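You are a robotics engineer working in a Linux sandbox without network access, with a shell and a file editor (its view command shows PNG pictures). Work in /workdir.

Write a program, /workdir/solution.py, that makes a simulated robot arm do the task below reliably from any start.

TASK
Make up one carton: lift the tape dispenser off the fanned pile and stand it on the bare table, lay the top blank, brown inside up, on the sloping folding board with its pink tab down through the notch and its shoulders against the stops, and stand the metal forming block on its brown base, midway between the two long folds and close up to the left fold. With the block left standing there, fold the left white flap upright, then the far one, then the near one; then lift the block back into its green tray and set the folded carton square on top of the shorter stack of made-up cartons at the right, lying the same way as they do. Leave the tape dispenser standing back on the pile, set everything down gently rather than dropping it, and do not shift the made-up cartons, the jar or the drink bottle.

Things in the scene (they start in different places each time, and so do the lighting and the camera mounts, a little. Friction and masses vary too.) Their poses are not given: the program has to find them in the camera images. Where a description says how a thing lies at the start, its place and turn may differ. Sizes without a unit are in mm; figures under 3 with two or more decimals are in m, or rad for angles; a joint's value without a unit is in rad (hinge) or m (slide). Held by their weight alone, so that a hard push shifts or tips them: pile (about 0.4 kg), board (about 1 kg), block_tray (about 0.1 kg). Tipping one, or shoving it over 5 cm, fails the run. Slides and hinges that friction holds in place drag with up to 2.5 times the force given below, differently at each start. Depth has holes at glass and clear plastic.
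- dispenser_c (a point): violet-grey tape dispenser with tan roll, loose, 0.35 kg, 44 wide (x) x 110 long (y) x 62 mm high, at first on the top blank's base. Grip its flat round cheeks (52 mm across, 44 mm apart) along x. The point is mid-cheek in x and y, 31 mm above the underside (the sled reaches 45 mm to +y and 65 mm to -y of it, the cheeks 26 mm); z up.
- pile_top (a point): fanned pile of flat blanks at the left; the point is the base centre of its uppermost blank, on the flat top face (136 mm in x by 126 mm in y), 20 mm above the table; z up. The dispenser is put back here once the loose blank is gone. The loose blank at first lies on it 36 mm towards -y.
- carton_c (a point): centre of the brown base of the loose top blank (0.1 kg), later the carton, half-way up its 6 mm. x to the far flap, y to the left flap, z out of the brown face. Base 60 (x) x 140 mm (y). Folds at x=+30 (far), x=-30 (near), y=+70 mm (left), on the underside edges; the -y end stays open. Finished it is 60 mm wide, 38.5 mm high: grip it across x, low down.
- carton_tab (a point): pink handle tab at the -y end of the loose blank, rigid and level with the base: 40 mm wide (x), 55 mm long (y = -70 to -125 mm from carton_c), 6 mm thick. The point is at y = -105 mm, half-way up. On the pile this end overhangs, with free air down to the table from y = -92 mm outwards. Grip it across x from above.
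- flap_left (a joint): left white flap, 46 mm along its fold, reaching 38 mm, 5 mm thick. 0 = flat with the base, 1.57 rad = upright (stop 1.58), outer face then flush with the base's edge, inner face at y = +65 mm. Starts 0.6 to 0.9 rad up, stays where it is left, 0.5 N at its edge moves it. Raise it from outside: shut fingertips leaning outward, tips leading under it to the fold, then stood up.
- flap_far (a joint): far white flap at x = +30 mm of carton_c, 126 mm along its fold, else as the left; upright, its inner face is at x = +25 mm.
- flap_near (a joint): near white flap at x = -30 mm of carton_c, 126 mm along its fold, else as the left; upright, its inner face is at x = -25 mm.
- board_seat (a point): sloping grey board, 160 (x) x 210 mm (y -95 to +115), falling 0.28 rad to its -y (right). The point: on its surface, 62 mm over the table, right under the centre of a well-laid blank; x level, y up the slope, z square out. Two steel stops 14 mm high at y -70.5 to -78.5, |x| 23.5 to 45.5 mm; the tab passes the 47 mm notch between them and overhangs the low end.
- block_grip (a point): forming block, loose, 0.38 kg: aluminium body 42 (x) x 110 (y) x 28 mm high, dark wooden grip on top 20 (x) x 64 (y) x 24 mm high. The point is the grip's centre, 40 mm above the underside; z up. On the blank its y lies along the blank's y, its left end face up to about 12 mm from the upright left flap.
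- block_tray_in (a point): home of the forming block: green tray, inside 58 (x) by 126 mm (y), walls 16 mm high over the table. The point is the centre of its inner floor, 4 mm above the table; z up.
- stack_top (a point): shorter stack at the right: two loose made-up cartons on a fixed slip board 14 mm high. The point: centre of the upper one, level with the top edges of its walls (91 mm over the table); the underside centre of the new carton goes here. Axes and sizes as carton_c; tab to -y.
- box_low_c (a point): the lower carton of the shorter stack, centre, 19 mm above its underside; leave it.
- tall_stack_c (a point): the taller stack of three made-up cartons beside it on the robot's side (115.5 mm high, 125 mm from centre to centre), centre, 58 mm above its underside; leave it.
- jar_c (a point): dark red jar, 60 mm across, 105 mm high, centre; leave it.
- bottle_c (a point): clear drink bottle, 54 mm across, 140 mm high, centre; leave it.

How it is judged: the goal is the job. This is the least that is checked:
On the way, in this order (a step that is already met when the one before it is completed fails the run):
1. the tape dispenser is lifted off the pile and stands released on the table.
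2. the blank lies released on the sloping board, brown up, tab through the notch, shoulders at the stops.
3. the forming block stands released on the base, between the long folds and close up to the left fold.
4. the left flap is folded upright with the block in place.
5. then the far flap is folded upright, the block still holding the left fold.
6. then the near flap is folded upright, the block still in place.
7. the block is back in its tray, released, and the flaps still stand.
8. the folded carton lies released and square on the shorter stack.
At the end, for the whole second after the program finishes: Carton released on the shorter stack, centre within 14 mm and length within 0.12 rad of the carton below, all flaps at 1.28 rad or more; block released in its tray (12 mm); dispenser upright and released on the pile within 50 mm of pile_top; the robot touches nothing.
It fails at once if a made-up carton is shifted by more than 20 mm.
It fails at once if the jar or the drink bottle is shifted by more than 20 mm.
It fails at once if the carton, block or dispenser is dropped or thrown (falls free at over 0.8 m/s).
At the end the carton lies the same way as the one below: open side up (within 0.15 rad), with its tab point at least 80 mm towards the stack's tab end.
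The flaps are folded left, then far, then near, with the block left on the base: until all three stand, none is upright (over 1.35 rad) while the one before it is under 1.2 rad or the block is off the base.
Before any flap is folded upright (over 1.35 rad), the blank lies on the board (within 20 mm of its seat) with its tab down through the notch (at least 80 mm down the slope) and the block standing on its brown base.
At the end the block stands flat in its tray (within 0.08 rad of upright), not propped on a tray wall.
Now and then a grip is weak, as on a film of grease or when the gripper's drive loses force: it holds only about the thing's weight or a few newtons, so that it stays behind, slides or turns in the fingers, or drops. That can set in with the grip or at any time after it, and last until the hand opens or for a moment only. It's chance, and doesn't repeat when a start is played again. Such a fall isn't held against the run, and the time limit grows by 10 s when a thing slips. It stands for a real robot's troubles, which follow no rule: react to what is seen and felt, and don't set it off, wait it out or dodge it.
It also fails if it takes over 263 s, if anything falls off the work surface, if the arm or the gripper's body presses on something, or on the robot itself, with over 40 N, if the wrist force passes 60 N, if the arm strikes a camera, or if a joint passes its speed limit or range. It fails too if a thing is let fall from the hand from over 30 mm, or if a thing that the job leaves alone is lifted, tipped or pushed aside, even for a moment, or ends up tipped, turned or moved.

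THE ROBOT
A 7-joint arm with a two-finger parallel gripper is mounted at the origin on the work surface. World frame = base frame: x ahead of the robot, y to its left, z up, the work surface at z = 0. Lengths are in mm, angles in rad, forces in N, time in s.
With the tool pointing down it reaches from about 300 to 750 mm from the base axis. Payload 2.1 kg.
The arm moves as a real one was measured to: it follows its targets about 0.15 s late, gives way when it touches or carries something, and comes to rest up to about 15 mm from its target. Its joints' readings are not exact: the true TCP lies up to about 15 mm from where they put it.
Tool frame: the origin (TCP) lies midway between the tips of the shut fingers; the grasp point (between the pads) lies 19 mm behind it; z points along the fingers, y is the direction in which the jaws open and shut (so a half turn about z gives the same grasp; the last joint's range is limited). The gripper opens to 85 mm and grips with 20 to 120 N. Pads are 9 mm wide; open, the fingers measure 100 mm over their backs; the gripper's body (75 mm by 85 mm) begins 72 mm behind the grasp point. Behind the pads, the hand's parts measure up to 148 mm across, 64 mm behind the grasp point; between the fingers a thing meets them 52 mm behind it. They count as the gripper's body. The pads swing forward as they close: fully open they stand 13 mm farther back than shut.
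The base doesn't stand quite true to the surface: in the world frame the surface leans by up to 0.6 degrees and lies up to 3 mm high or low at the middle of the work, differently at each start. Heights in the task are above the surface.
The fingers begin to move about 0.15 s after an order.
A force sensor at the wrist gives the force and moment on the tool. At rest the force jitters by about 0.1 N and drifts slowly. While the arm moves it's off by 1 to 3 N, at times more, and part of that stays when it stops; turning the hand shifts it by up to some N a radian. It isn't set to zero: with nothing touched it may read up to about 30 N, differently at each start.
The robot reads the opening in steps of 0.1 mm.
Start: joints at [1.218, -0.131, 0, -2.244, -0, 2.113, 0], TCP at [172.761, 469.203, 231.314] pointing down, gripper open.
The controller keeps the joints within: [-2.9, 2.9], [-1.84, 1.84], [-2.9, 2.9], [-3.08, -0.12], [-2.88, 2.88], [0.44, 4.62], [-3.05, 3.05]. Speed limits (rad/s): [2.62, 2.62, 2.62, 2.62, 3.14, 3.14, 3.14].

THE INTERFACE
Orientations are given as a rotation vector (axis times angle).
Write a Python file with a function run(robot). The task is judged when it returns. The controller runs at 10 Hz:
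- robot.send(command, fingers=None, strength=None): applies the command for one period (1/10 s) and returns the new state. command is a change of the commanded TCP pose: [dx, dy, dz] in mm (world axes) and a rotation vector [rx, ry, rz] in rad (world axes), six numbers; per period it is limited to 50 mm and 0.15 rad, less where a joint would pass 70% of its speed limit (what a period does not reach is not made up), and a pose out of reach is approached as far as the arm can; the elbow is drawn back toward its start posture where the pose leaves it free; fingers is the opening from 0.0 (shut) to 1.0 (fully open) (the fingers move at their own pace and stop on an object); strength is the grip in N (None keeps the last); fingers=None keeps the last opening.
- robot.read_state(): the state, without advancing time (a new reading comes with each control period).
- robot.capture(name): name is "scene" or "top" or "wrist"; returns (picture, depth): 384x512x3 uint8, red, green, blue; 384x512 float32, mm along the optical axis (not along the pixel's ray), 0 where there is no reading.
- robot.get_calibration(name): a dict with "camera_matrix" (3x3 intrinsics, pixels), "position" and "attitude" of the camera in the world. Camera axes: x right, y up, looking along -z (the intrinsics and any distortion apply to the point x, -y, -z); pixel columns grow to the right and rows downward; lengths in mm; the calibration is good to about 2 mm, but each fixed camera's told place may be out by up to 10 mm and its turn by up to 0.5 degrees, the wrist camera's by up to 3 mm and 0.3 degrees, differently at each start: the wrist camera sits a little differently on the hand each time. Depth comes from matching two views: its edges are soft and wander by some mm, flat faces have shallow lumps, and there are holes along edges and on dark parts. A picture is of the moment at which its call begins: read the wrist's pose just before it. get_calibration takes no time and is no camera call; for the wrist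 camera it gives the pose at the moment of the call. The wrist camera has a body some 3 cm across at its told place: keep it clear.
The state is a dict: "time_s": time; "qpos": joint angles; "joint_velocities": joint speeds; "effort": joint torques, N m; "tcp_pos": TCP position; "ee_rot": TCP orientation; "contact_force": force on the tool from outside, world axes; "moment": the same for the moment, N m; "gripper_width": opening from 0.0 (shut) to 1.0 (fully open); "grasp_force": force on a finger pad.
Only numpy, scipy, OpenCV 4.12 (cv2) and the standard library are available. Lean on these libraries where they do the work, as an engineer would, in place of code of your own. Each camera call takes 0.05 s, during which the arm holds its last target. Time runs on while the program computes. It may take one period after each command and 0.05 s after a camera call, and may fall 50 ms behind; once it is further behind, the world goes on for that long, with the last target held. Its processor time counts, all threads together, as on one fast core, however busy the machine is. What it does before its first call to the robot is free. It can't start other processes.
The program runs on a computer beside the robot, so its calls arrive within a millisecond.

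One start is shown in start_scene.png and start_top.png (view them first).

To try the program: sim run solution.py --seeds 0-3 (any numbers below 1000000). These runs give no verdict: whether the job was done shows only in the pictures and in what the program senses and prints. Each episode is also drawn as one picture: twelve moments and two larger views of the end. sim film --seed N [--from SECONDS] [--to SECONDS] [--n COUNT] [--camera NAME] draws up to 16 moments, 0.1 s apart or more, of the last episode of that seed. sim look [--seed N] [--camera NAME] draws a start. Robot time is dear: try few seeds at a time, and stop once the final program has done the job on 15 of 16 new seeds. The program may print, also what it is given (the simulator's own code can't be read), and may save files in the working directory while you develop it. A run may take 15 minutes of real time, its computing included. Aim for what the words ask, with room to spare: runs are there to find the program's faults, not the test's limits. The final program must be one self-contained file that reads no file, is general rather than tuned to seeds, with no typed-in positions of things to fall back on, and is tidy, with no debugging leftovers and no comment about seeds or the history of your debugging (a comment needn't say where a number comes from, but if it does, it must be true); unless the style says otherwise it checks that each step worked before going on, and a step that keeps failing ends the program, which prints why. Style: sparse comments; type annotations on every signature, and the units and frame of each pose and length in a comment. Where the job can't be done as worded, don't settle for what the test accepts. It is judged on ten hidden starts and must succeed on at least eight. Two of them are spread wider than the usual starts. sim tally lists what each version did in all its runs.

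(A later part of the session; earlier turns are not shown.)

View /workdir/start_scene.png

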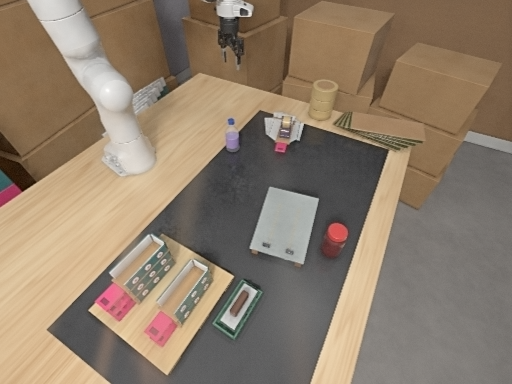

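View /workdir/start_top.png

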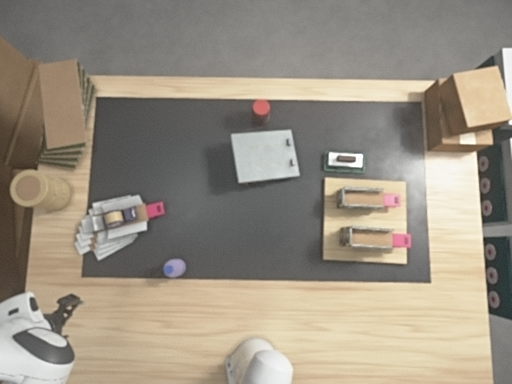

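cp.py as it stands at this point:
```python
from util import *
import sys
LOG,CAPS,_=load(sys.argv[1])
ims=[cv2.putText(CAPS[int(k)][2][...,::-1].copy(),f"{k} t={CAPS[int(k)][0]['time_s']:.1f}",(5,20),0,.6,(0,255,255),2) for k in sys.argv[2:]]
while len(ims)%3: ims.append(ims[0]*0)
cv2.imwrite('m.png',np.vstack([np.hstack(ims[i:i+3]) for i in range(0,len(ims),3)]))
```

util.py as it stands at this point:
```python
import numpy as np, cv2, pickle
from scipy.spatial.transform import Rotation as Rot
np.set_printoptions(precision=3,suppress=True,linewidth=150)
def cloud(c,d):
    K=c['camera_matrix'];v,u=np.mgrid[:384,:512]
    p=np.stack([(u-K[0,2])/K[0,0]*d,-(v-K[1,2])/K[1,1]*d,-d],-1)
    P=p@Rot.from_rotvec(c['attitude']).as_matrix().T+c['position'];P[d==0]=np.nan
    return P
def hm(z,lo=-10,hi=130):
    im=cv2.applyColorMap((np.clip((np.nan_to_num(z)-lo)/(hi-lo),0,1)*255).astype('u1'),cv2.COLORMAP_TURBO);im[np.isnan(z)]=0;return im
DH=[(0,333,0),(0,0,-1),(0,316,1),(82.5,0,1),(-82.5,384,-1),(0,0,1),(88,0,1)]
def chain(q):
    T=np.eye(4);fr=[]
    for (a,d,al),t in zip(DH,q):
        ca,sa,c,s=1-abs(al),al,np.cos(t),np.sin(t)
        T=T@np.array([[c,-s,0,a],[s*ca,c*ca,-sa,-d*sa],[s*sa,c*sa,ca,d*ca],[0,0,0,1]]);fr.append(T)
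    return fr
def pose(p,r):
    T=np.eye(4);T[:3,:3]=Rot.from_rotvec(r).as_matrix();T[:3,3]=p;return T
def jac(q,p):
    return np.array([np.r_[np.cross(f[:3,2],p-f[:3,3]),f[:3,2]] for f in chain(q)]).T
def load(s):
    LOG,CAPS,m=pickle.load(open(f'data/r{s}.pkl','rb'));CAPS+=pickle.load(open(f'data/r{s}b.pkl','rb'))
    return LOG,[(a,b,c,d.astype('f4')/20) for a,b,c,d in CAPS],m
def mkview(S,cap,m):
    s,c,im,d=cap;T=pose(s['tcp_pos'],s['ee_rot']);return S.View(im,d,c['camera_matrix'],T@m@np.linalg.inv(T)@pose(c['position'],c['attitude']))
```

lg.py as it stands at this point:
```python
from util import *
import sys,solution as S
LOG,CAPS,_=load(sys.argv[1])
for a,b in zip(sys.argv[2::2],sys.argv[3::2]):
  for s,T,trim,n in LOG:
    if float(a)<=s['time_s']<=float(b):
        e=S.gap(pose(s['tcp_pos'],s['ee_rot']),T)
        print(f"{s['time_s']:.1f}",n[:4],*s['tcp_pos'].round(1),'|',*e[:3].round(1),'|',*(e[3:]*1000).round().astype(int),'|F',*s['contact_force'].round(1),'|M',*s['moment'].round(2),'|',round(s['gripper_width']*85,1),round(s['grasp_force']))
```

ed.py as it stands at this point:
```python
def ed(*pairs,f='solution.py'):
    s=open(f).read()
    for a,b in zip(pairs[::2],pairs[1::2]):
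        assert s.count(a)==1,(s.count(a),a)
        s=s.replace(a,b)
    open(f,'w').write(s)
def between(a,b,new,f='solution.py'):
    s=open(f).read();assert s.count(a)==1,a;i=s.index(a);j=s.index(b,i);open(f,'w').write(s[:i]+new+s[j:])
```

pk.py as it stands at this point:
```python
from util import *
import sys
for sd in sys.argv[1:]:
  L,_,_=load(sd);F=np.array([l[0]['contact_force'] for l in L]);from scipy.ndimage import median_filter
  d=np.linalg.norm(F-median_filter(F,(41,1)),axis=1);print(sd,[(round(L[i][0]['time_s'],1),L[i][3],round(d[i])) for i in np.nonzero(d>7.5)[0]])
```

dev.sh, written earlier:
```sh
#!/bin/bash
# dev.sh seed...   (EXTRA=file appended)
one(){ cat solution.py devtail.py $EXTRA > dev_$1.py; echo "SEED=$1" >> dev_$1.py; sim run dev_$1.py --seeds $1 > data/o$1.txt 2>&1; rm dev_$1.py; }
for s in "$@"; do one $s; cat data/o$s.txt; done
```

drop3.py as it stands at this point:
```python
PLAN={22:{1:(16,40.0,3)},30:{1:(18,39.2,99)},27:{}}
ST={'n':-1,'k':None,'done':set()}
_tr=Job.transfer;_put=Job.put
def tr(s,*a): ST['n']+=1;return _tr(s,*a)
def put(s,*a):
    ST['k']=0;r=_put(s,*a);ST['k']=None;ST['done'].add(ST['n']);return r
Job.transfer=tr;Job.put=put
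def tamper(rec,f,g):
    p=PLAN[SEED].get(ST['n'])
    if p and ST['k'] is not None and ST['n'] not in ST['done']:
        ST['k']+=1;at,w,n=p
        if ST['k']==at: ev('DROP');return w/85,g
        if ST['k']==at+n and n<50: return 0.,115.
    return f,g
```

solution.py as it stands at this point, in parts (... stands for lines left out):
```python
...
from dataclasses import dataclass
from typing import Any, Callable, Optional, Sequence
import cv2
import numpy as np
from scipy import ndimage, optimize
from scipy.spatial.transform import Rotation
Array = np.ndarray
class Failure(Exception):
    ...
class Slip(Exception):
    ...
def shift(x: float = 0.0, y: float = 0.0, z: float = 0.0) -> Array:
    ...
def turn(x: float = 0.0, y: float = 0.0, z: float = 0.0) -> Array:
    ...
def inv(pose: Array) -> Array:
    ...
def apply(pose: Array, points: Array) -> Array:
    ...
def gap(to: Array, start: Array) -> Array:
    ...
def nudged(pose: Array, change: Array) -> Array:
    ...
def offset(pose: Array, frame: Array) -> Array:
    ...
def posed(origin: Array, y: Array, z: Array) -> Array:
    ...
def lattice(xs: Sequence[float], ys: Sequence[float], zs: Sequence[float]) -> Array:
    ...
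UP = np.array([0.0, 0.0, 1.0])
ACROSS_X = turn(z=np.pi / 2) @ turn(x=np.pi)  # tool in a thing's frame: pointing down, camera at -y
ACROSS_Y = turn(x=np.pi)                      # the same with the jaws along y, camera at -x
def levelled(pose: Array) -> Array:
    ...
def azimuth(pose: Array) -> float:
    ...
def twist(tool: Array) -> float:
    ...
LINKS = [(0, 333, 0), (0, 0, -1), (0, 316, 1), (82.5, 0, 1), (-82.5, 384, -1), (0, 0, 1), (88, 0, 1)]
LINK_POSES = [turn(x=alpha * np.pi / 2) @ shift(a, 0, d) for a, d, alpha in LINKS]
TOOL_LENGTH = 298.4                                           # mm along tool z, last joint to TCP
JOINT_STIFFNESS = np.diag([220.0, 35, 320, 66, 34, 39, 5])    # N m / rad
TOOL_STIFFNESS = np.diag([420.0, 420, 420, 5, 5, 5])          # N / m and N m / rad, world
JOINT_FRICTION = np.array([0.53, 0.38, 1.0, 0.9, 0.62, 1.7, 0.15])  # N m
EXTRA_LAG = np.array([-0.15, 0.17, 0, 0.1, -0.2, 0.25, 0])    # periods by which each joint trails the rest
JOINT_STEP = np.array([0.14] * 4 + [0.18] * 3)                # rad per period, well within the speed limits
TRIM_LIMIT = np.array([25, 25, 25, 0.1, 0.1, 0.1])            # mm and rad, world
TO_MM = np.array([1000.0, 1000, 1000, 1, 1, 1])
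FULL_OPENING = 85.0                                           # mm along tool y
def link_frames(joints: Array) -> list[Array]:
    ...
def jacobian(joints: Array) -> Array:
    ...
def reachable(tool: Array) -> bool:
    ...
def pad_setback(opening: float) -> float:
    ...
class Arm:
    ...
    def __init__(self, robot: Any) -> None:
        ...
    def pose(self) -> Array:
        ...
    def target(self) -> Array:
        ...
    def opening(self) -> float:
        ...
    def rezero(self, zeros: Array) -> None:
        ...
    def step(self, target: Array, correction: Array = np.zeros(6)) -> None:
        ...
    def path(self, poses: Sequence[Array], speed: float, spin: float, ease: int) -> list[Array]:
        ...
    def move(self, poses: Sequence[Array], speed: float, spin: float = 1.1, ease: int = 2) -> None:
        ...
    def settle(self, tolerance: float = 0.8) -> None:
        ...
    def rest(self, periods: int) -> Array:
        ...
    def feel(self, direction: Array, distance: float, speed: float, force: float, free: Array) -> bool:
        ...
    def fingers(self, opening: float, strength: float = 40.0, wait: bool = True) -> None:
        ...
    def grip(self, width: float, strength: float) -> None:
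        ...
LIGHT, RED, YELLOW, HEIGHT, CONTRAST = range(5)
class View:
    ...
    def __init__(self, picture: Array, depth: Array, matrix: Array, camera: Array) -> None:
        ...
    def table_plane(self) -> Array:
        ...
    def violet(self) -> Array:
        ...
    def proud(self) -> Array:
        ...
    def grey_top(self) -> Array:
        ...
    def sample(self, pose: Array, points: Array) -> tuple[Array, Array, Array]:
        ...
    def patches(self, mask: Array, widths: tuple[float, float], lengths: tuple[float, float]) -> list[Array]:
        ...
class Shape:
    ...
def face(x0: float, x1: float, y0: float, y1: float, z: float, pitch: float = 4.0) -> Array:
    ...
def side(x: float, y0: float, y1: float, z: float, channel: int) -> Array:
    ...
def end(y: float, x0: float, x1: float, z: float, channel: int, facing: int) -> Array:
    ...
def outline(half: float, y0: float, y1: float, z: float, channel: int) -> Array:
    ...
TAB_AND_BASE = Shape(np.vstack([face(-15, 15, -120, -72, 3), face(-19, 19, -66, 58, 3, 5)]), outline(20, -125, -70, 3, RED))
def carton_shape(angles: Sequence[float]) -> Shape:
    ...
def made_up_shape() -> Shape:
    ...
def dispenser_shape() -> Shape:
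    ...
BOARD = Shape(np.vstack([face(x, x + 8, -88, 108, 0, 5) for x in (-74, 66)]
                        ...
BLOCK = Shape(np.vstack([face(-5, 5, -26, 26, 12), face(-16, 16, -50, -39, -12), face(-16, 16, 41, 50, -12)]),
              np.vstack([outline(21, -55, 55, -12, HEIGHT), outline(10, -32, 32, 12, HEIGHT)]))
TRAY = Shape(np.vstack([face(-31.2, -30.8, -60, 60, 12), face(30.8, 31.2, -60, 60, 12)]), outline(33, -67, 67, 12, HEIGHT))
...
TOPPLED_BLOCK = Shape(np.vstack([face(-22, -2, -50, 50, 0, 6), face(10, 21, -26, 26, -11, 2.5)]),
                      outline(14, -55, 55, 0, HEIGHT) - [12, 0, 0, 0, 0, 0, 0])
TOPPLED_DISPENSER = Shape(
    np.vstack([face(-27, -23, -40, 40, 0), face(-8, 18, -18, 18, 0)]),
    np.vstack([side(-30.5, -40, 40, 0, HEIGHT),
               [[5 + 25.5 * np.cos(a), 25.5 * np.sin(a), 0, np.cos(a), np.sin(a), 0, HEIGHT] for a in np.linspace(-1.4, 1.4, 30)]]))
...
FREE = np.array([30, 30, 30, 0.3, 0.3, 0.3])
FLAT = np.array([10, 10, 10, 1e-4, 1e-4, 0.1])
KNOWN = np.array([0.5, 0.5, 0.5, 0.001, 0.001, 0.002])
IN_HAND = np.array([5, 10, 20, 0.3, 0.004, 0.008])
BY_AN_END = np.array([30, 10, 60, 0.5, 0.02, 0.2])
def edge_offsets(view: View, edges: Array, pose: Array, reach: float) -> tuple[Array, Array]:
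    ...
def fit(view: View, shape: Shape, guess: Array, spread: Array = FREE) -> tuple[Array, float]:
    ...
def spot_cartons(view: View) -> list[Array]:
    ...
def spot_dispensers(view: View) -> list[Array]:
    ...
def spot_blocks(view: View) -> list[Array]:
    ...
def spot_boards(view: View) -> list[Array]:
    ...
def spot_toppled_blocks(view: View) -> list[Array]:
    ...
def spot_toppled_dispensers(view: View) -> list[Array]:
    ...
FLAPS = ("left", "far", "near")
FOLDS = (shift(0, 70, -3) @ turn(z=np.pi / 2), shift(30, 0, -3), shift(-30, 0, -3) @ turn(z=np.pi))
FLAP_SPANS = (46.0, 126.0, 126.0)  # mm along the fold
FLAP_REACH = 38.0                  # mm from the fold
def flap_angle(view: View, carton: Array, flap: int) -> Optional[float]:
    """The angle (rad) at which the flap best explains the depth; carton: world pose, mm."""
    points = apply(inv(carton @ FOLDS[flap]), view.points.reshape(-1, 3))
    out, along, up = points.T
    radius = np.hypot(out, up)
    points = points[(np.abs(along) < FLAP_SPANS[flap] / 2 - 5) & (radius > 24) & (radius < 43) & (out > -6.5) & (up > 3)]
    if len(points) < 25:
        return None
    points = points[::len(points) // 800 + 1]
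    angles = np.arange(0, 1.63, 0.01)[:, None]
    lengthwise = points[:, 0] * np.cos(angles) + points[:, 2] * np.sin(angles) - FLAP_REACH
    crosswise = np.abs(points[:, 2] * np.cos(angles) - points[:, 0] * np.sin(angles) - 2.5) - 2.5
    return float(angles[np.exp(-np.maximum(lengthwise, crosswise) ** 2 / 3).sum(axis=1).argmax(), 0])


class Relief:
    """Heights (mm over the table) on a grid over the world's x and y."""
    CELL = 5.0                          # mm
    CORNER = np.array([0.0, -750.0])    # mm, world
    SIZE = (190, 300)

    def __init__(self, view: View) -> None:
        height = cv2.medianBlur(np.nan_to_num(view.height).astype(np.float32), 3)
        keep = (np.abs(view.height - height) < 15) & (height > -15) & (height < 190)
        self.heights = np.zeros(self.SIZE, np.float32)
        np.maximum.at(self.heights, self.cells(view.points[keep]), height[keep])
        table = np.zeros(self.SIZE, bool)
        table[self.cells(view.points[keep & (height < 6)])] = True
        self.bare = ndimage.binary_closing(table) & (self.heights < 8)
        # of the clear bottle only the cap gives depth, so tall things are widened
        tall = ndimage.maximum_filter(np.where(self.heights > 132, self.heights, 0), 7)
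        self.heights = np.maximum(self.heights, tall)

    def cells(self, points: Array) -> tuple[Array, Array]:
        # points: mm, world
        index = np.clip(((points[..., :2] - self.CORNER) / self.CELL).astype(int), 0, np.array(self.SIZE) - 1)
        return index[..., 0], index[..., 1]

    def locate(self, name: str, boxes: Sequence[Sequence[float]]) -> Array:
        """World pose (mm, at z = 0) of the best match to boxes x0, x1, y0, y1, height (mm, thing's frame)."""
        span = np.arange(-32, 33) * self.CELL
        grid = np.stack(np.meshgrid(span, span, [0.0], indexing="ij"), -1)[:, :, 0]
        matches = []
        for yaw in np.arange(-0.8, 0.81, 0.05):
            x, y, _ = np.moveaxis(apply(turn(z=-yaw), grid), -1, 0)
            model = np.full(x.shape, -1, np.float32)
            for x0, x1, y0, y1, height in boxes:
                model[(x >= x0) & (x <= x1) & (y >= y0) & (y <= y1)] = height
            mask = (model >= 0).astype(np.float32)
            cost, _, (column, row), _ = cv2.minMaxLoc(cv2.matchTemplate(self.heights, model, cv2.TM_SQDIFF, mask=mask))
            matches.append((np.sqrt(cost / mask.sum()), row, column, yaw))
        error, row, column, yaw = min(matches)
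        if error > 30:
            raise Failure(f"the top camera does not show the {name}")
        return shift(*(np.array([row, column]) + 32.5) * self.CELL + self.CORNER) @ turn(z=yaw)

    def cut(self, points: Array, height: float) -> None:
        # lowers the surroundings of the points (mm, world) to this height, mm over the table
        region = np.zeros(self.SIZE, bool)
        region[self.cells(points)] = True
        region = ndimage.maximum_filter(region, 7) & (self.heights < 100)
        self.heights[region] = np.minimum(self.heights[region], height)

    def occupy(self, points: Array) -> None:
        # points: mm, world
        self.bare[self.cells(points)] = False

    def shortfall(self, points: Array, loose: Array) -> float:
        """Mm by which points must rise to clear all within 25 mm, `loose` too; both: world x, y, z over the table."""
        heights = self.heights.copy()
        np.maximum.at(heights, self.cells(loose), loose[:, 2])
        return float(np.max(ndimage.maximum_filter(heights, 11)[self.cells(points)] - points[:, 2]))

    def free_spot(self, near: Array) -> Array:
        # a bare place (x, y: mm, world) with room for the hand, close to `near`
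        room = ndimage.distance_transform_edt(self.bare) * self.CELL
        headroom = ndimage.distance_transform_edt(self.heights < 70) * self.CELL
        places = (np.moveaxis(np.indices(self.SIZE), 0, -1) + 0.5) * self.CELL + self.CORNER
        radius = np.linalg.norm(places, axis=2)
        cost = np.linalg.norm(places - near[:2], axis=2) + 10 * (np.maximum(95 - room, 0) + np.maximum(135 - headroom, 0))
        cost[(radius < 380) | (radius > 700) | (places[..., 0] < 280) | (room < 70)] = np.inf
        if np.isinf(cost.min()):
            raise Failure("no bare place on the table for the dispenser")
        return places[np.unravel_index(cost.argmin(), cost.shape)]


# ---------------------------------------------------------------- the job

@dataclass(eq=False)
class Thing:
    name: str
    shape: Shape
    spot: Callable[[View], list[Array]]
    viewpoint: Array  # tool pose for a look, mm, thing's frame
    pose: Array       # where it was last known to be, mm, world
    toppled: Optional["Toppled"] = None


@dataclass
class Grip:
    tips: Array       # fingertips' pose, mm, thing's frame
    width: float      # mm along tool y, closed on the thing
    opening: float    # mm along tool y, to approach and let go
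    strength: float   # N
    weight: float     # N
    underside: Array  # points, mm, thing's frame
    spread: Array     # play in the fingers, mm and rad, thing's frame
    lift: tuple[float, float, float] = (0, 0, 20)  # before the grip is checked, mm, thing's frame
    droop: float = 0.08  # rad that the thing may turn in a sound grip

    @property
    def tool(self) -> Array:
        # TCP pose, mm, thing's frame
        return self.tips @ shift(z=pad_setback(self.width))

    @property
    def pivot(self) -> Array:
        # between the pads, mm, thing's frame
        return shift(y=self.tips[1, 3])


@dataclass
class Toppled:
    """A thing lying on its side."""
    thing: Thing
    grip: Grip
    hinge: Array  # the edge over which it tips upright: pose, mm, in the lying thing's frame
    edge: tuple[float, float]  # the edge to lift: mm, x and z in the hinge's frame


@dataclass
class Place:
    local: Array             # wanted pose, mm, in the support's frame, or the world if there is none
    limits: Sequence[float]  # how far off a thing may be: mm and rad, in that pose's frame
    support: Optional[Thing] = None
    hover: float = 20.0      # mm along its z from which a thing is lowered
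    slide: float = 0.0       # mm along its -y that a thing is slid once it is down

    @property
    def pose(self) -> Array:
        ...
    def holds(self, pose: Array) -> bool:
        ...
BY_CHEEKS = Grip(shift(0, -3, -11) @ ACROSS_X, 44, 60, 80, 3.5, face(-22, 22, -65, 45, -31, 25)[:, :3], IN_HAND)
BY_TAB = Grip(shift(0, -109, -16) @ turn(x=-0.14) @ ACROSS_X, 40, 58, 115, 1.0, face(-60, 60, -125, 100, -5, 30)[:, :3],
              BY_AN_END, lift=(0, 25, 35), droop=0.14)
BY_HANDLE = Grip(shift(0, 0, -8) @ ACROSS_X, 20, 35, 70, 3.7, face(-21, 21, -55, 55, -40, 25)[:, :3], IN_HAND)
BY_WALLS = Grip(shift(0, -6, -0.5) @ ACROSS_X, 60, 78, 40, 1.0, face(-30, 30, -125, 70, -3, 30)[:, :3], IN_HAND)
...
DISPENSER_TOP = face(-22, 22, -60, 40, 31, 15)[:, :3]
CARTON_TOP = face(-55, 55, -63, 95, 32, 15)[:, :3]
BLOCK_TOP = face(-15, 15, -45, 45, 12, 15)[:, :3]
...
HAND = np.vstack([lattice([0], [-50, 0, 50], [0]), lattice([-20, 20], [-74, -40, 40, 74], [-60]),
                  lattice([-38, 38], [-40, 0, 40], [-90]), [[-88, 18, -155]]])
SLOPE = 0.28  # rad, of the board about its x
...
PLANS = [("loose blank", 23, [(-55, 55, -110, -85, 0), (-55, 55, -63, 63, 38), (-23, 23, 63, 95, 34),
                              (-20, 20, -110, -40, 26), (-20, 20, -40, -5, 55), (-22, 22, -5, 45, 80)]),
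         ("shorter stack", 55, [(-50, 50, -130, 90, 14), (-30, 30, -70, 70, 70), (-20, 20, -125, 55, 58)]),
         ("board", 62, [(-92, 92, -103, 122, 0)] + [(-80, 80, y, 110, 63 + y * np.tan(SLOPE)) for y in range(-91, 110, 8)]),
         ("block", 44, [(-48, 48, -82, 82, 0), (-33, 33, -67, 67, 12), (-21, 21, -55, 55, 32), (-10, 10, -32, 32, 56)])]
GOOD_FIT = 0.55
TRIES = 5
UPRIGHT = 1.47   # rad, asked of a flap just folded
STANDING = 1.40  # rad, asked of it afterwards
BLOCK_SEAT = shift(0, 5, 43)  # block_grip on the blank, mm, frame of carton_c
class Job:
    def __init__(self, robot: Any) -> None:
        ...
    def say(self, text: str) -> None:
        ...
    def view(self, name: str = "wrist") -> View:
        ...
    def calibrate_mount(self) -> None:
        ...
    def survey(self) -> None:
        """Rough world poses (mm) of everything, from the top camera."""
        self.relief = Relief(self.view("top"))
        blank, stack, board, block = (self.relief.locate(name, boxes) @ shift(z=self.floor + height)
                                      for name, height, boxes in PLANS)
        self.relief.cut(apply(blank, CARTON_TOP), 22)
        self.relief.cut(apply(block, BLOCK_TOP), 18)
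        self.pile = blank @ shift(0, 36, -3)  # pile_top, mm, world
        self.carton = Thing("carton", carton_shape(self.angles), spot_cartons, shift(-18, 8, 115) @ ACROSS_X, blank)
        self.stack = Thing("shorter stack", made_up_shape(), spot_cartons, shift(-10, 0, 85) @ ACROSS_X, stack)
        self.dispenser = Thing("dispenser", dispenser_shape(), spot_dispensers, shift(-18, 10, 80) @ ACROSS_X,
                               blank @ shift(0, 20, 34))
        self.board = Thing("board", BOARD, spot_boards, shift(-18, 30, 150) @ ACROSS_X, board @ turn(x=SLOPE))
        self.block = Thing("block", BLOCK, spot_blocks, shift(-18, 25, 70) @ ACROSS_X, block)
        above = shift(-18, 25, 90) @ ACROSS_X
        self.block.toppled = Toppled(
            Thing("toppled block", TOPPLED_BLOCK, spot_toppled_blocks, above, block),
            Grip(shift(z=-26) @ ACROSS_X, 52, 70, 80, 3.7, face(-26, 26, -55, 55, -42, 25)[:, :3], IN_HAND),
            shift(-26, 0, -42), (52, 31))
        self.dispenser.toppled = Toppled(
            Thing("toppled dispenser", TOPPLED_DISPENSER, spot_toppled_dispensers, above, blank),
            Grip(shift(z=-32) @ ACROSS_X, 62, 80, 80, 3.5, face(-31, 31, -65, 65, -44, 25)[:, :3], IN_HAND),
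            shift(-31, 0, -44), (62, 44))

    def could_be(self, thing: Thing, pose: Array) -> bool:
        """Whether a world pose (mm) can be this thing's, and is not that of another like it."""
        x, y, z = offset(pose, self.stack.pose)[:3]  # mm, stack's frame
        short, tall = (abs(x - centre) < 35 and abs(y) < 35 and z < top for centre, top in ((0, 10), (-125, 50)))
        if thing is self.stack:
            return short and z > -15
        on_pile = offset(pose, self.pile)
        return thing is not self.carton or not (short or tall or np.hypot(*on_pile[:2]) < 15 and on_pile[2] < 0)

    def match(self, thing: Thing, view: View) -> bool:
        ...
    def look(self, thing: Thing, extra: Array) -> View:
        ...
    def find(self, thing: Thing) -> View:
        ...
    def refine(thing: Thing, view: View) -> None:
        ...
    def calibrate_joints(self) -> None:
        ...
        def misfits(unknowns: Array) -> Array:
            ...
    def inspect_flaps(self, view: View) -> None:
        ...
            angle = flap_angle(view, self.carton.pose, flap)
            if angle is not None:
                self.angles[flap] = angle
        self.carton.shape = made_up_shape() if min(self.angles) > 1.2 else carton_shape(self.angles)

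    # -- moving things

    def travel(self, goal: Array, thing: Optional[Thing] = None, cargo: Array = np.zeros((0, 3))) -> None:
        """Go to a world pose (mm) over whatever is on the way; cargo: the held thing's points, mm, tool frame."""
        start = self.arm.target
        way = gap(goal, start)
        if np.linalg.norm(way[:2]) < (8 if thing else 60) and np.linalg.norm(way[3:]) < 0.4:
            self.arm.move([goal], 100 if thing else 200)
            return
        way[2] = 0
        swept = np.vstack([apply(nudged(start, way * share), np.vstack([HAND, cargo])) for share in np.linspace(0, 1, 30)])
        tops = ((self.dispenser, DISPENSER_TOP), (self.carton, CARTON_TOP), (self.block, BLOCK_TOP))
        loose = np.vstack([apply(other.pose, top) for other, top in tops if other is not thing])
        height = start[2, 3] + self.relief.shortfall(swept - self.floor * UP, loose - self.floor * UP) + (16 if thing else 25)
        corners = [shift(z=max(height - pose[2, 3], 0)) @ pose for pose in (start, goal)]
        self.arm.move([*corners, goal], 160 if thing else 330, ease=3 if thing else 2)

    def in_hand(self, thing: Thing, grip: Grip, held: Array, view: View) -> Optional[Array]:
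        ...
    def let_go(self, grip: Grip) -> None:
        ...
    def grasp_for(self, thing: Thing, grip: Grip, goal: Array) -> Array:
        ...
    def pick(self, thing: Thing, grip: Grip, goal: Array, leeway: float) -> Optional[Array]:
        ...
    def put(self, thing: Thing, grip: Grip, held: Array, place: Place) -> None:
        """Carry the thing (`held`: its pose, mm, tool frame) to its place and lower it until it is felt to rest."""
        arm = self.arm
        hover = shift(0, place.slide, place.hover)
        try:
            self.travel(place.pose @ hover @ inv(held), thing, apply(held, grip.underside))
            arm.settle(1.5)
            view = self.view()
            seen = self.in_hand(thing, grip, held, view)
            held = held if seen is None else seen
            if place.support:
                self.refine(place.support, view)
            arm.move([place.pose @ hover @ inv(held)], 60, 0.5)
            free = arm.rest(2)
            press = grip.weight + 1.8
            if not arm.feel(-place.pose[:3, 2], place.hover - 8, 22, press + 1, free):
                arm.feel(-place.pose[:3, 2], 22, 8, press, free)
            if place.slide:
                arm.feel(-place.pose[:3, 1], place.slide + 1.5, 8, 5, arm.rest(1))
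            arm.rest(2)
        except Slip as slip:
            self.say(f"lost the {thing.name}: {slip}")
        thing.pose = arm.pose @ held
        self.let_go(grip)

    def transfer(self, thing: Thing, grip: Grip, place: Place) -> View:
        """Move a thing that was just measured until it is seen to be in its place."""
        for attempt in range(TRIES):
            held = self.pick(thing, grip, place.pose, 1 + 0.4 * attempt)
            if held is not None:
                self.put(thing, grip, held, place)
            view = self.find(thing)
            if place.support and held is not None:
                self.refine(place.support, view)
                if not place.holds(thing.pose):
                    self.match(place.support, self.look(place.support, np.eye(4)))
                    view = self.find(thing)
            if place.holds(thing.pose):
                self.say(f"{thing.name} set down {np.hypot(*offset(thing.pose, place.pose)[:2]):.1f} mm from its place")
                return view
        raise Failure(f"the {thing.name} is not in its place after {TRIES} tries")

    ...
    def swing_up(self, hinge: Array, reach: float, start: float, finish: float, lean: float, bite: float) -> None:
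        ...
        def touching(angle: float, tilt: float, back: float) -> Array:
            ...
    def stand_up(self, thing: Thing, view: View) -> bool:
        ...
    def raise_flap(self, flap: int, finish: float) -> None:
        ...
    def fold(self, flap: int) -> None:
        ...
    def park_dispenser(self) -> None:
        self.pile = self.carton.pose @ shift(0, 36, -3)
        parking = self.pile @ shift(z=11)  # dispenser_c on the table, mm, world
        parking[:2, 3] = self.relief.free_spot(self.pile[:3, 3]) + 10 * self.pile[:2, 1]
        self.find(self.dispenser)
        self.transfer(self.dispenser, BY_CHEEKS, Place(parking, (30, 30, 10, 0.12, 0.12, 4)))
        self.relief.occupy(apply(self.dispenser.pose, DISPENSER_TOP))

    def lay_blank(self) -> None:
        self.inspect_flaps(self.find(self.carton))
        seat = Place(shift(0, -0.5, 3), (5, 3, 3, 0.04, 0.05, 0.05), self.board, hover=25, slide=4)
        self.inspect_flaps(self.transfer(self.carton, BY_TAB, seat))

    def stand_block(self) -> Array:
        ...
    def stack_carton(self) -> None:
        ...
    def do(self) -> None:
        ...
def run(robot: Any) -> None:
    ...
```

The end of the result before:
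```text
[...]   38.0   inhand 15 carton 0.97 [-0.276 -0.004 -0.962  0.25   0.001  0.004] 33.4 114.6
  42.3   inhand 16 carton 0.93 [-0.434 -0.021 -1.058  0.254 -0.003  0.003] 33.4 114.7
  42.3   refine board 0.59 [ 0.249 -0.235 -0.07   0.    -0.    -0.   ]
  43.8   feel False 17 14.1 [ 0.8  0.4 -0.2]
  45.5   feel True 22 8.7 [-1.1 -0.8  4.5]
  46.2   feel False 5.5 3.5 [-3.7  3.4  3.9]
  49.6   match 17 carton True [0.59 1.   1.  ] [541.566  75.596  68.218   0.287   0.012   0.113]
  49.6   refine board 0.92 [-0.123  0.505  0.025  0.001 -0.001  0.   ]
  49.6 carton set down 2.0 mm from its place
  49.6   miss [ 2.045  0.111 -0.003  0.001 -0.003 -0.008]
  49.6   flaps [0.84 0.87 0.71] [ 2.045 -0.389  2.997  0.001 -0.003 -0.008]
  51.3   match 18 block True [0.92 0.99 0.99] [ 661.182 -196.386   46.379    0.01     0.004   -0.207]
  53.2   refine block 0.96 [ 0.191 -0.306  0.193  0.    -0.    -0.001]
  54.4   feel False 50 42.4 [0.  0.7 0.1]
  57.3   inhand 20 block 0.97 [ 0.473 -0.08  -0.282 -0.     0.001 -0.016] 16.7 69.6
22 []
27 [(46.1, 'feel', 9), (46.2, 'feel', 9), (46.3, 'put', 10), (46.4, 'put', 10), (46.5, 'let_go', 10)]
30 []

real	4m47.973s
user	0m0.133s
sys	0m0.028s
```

```bash
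cd /workdir; python3 cp.py 30 3 16 18; python3 - <<'E'
from util import *
import solution as S
L,caps,m=load(30)
import re
x=np.array(re.search(r'calib \[(.*?)\]',open('data/r30.txt').read())[1].split(),float)
s,c,im,d=caps[18];T=pose(s['tcp_pos'],s['ee_rot']);v=S.View(im,d,c['camera_matrix'],S.link_frames(s['qpos']+x[:7])[-1]@m@S.inv(T)@pose(c['position'],c['attitude']))
g=pose([597.817,124.038,64.369],[.276,-.009,.001])
for q in S.spot_boards(v)+[S.shift(dx,dy)@g for dx in (0,-15,15) for dy in (0,-15,-30)]:
    p,sc=S.fit(v,S.BOARD,q);print(S.gap(q,g),S.gap(p,g),sc)
E
python3 lg.py 30 41.5 43.5 | cut -c1-125
```

View /workdir/m.png

```text
[0. 0. 0. 0. 0. 0.] [-5.057 -4.693 -0.299 -0.    -0.004 -0.093] 0.4688427299703264
[  0. -15.   0.   0.   0.   0.] [-5.026 -4.67  -0.323 -0.    -0.004 -0.093] 0.4688427299703264
[  0. -30.   0.   0.   0.   0.] [  8.162 -27.931  -6.223  -0.006  -0.074   0.165] 0.13970588235294118
[-15.   0.   0.   0.   0.   0.] [-5.072 -4.7   -0.297 -0.    -0.004 -0.093] 0.47023809523809523
[-15. -15.   0.   0.   0.   0.] [-26.042  -5.385  -0.62   -0.001  -0.007  -0.053] 0.14432989690721648
[-15. -30.   0.   0.   0.   0.] [-19.231 -34.233  -8.07   -0.004  -0.048   0.115] 0.13877551020408163
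[15.  0.  0.  0.  0.  0.] [22.222 -7.279  0.084 -0.    -0.001 -0.095] 0.9875930521091811
[ 15. -15.   0.   0.   0.   0.] [22.222 -7.279  0.084 -0.    -0.001 -0.095] 0.9875930521091811
[ 15. -30.   0.   0.   0.   0.] [ 20.393 -26.45   -5.343  -0.001  -0.001  -0.096] 0.6527777777777778
41.5 move 491.6 150.8 144.9 | -14.0 8.7 -2.3 | 2 4 5 |F -1.8 -4.7 5.0 |M 0.26 1.03 0.41 | 39.2 10
41.6 move 499.7 138.3 143.6 | -15.6 8.9 -3.6 | 2 6 8 |F -3.7 -3.5 4.3 |M 0.33 1.83 0.58 | 39.2 16
41.8 move 508.0 126.0 142.2 | -17.0 9.3 -5.1 | 1 6 10 |F -2.9 -3.0 4.3 |M 0.32 1.75 0.61 | 39.2 18
41.9 move 516.9 112.9 142.8 | -17.7 9.0 -4.4 | -3 9 11 |F -2.7 -3.3 4.6 |M 0.27 1.58 0.62 | 39.2 18
42.0 move 525.2 100.0 145.2 | -19.2 8.8 -2.0 | -5 18 13 |F -2.0 -3.3 4.5 |M 0.22 1.8 0.75 | 39.2 20
42.0 move 534.4 87.4 146.7 | -19.6 8.9 -0.5 | -5 21 15 |F -3.2 -3.3 4.2 |M 0.17 1.72 0.81 | 39.2 22
42.1 move 544.0 74.7 146.7 | -19.7 8.9 -0.5 | -5 20 16 |F -3.6 -4.0 5.0 |M 0.06 1.69 0.88 | 39.2 24
42.2 move 554.0 61.9 146.0 | -19.2 8.5 -0.9 | -5 19 18 |F -2.4 -4.1 5.0 |M -0.09 1.51 0.89 | 39.3 25
42.4 move 566.6 49.2 145.9 | -15.2 7.0 0.2 | -5 10 9 |F 0.9 -4.5 5.1 |M -0.21 0.28 0.22 | 39.2 17
42.5 move 579.9 37.1 145.5 | -9.0 4.2 2.7 | -5 -1 -2 |F 1.3 -5.0 6.1 |M -0.27 0.3 0.23 | 39.2 17
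42.5 move 587.8 28.9 140.5 | -6.1 2.5 2.9 | -1 -4 -6 |F 2.1 -5.4 6.4 |M -0.28 0.36 0.23 | 39.2 17
42.6 move 591.6 24.7 131.7 | -5.1 2.1 1.6 | 2 -3 -6 |F 0.8 -5.8 6.1 |M -0.39 0.45 0.31 | 39.2 17
42.8 move 593.3 23.0 121.4 | -4.7 2.1 0.5 | 2 -2 -5 |F 0.6 -5.6 6.0 |M -0.47 0.41 0.26 | 39.2 14
42.9 move 594.7 23.4 111.4 | -3.6 2.9 0.9 | 3 -2 -5 |F 0.1 -5.7 6.0 |M -0.43 0.38 0.26 | 39.2 12
43.0 move 596.0 24.0 101.8 | -2.4 3.5 1.9 | 3 -2 -4 |F 0.3 -5.6 5.3 |M -0.41 0.36 0.26 | 39.2 10
43.0 move 596.8 24.1 92.0 | -1.5 3.7 2.7 | 3 -2 -4 |F 0.9 -5.0 5.2 |M -0.39 0.33 0.22 | 39.2 9
43.1 move 597.3 23.7 81.8 | -1.1 3.3 3.2 | 2 -1 -5 |F 1.3 -4.9 5.7 |M -0.38 0.3 0.2 | 39.2 8
43.2 move 597.4 23.3 71.7 | -0.9 2.8 3.0 | 2 -1 -5 |F 1.0 -4.7 5.5 |M -0.33 0.28 0.18 | 39.2 7
43.4 move 597.5 23.3 62.6 | -0.8 2.8 2.5 | 3 0 -6 |F 1.7 -5.3 5.5 |M -0.28 0.3 0.18 | 39.2 5
43.5 move 597.7 23.5 55.3 | -0.7 3.0 1.8 | 3 0 -6 |F 1.4 -5.0 5.8 |M -0.25 0.3 0.19 | 39.2 5
```

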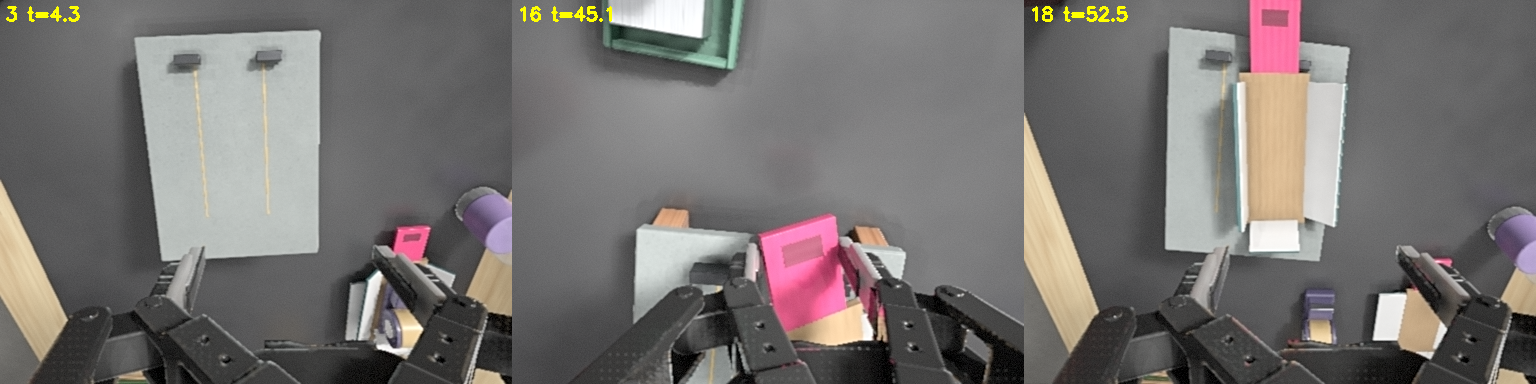

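```bash
cd /workdir; python3 - <<'E'
from ed import *
ed('BOARD, spot_boards, shift','BOARD, self.guess_boards, shift',
'    def could_be(','''    def guess_boards(self, view: View) -> list[Array]:
        # world poses, mm; a board with the blank on it is sought around its last place
        return spot_boards(view) or [shift(*step) @ self.board.pose for step in lattice([-20, 0, 20], [-20, 0, 20], [0])]

    def could_be(''',
'''    def travel(''','''    def rise_needed(self, points: Array, held: Optional[Thing]) -> float:
        # mm, world z, to take world points (mm) clear over everything but the held thing
        tops = ((self.dispenser, DISPENSER_TOP), (self.carton, CARTON_TOP), (self.block, BLOCK_TOP))
        loose = np.vstack([apply(other.pose, top) for other, top in tops if other is not held])
        return self.relief.shortfall(points - self.floor * UP, loose - self.floor * UP) + (16 if held else 25)

    def travel(''',
'''        try:
            self.travel(place.pose @ hover @ inv(held), thing, apply(held, grip.underside))
''','''        cargo = apply(held, grip.underside)  # mm, tool frame
        try:
            if place.run_in and abs(offset(thing.pose, place.pose)[0]) > 30:
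                lined_up = levelled(place.pose) @ shift(y=place.run_in) @ inv(held)  # mm, world
                rise = self.rise_needed(apply(lined_up, np.vstack([HAND, cargo])), thing)
                self.travel(shift(z=rise) @ lined_up, thing, cargo)
            self.travel(place.pose @ hover @ inv(held), thing, cargo)
''',
'''slid once it is down
''','''slid once it is down
    run_in: float = 0.0      # mm along its y from which it is brought in lengthwise, to trail if it swings down
''','hover=25, slide=4)','hover=25, slide=4, run_in=285)',
'''        parking = self.pile''','''        self.relief.occupy(apply(levelled(self.board.pose), face(-25, 25, 110, 360, 0, 10)[:, :3]))  # the blank's way in
        parking = self.pile''',
'''                    self.match(place.support, self.look(place.support, np.eye(4)))
''','''                    self.match(place.support, self.look(place.support, shift(z=20)))
''')
ed('22:{1:(16,40.0,3)},30:{1:(18,39.2,99)},27:{}','24:{1:(12,39.2,99)},30:{1:(42,39.2,99)},31:{1:(38,39.4,4)}',f='drop3.py')
E
time EXTRA=drop3.py ./dev.sh 24 30 31; grep -h -A16 DROP data/r24.txt data/r30.txt data/r31.txt;  python3 pk.py 24 30 31
```

```text
seed 24: ran (180.35 s, 0.65 s of it while the program computed)
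  peaks (forces smoothed over 0.04 s; joint_speed as a share of its limit): {'wrist_N': 6.63, 'joint_speed': 0.47}
  printed:
      19.2 s  poor grip on the dispenser: 11 N at 44 mm
      37.5 s  dispenser set down 0.2 mm from its place
      45.4 s  poor grip on the carton: 5 N at 39 mm
      70.9 s  carton set down 1.0 mm from its place
      88.6 s  block set down 0.5 mm from its place
     100.7 s  left flap at 1.58 rad
     112.2 s  far flap at 1.58 rad
     122.7 s  near flap at 1.59 rad
     140.6 s  block set down 1.3 mm from its place
     160.6 s  carton set down 0.9 mm from its place
     178.9 s  dispenser set down 1.2 mm from its place
     178.9 s  done
seed 24 drawn, picture: /workdir/pics/film_33_24.png
1 run
seed 30: ran (169.08 s, 0.68 s of it while the program computed)
  peaks (forces smoothed over 0.04 s; joint_speed as a share of its limit): {'wrist_N': 6.22, 'joint_speed': 0.43}
  printed:
      31.4 s  dispenser set down 0.5 mm from its place
      56.3 s  carton set down 1.1 mm from its place
      74.2 s  block set down 1.0 mm from its place
      86.3 s  left flap at 1.58 rad
      97.8 s  far flap at 1.56 rad
     108.3 s  near flap at 1.59 rad
     126.1 s  block set down 0.5 mm from its place
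     146.7 s  carton set down 0.4 mm from its place
     167.6 s  dispenser set down 1.3 mm from its place
     167.6 s  done
seed 30 drawn, picture: /workdir/pics/film_34_30.png
1 run
seed 31: ran (167.2 s, 0.6 s of it while the program computed)
  peaks (forces smoothed over 0.04 s; joint_speed as a share of its limit): {'wrist_N': 7.63, 'joint_speed': 0.46}
  printed:
      29.7 s  dispenser set down 0.8 mm from its place
      52.1 s  carton set down 0.6 mm from its place
      71.6 s  block set down 1.7 mm from its place
      83.3 s  left flap at 1.57 rad
      94.9 s  far flap at 1.56 rad
     105.4 s  near flap at 1.59 rad
     124.5 s  block set down 1.6 mm from its place
     145.3 s  carton set down 0.8 mm from its place
     165.8 s  dispenser set down 0.9 mm from its place
     165.8 s  done
seed 31 drawn, picture: /workdir/pics/film_35_31.png
1 run
  57.3 DROP
  57.4 WEAK 0
  63.6   inhand 20 carton 0.96 [-0.274  0.189 -3.498 -0.184 -0.007  0.026] 39.2 6.7
  63.6   refine board 0.4 [ 0.  0.  0. -0.  0.  0.]
  65.3   feel False 17 14.3 [0.1 0.  0.4]
  66.9   feel True 22 8.5 [-0.7 -1.2  4. ]
  67.6   feel False 5.5 3.3 [ 0.8  1.4 -2.6]
  70.9   match 21 carton True [0.4 1.  1. ] [634.543  50.346  67.479   0.289  -0.013  -0.057]
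  70.9   refine board 0.93 [-0.006 -0.401 -0.19   0.001 -0.    -0.001]
  70.9 carton set down 1.0 mm from its place
  70.9   miss [ 0.326  0.922 -0.067 -0.     0.001 -0.007]
  70.9   flaps [0.85 0.62 0.84] [ 0.326  0.422  2.933 -0.     0.001 -0.007]
  72.4   match 22 block True [0.93 0.99 0.56] [ 593.42  -155.409   44.557    0.006   -0.005    0.099]
  74.0   refine block 0.98 [ 0.334 -0.3    0.011  0.     0.    -0.001]
  75.3   feel False 50 42.2 [-0.1 -0.3  0.1]
  78.2   inhand 24 block 0.96 [ 0.31  -0.392 -0.465  0.001  0.001 -0.008] 16.7 70.1
  82.1   inhand 25 block 0.96 [ 0.361 -0.627 -0.422  0.001  0.002 -0.01 ] 16.7 70.1
--
  44.2 DROP
  44.3 WEAK 0
  49.0   inhand 16 carton 1.0 [-0.233  0.53  -3.954 -0.182  0.004 -0.005] 39.2 6.5
  49.0   refine board 0.47 [-0.  0.  0. -0. -0.  0.]
  50.7   feel False 17 14.5 [-0.   0.6  0.7]
  52.3   feel True 22 8.6 [-1.  -0.9  4.3]
  53.0   feel False 5.5 4.1 [ 1.3  1.8 -2.2]
  56.3   match 17 carton True [0.47 1.   1.  ] [597.918 122.942  66.849   0.275  -0.007  -0.008]
  56.3   refine board 0.95 [ 0.018 -0.702 -0.128  0.     0.    -0.   ]
  56.3 carton set down 1.1 mm from its place
  56.3   miss [ 0.154  1.136 -0.123 -0.001  0.001 -0.008]
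  56.3   flaps [0.85 0.71 0.76] [ 0.154  0.636  2.877 -0.001  0.001 -0.008]
  58.0   match 18 block True [0.95 0.97 0.97] [ 659.555 -139.46    47.969   -0.007   -0.011   -0.142]
  59.2   refine block 0.97 [ 0.36  -0.206  0.027  0.    -0.    -0.001]
  60.5   feel False 50 42.3 [ 0.5  0.3 -0.3]
  63.4   inhand 20 block 0.94 [ 0.28  -0.237 -0.543 -0.     0.003 -0.006] 16.5 70.8
  67.7   inhand 21 block 0.95 [ 0.266 -0.252 -0.552 -0.005  0.005 -0.006] 16.5 70.8
--
  41.7 DROP
  41.8 WEAK 0
  45.0   inhand 16 carton 0.93 [-0.128 -2.301 -4.894 -0.167 -0.019 -0.001] 32.6 114.5
  45.0   refine board 0.4 [ 0.  0.  0. -0. -0. -0.]
  46.8   feel False 17 14.3 [-0.1 -0.5  0.8]
  48.2   feel True 22 8.3 [-0.9 -1.1  3. ]
  48.9   feel False 5.5 3.6 [ 0.9  2.3 -0.2]
  52.1   match 17 carton True [0.4 1.  1. ] [567.404  79.997  67.116   0.286  -0.032  -0.184]
  52.1   refine board 0.97 [-0.074  0.282 -0.051  0.001  0.    -0.   ]
  52.1 carton set down 0.6 mm from its place
  52.1   miss [0.528 0.238 0.016 0.002 0.002 0.003]
  52.1   flaps [0.78 0.65 0.73] [ 0.528 -0.262  3.016  0.002  0.002  0.003]
  53.9   match 18 block True [0.97 0.97 0.97] [ 671.586 -222.723   46.431    0.005   -0.007    0.06 ]
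  55.5   refine block 0.97 [ 0.123 -0.147  0.098 -0.    -0.    -0.001]
  56.7   feel False 50 42.3 [-0.1 -0.4 -0.1]
  59.6   inhand 20 block 0.96 [ 0.524 -0.598 -0.361 -0.001  0.003 -0.006] 16.6 70.3
  65.2   inhand 21 block 0.95 [ 0.546 -0.686 -0.306 -0.004  0.005 -0.008] 16.6 70.3
24 []
30 []
31 []

real	3m56.411s
user	0m0.134s
sys	0m0.036s
```

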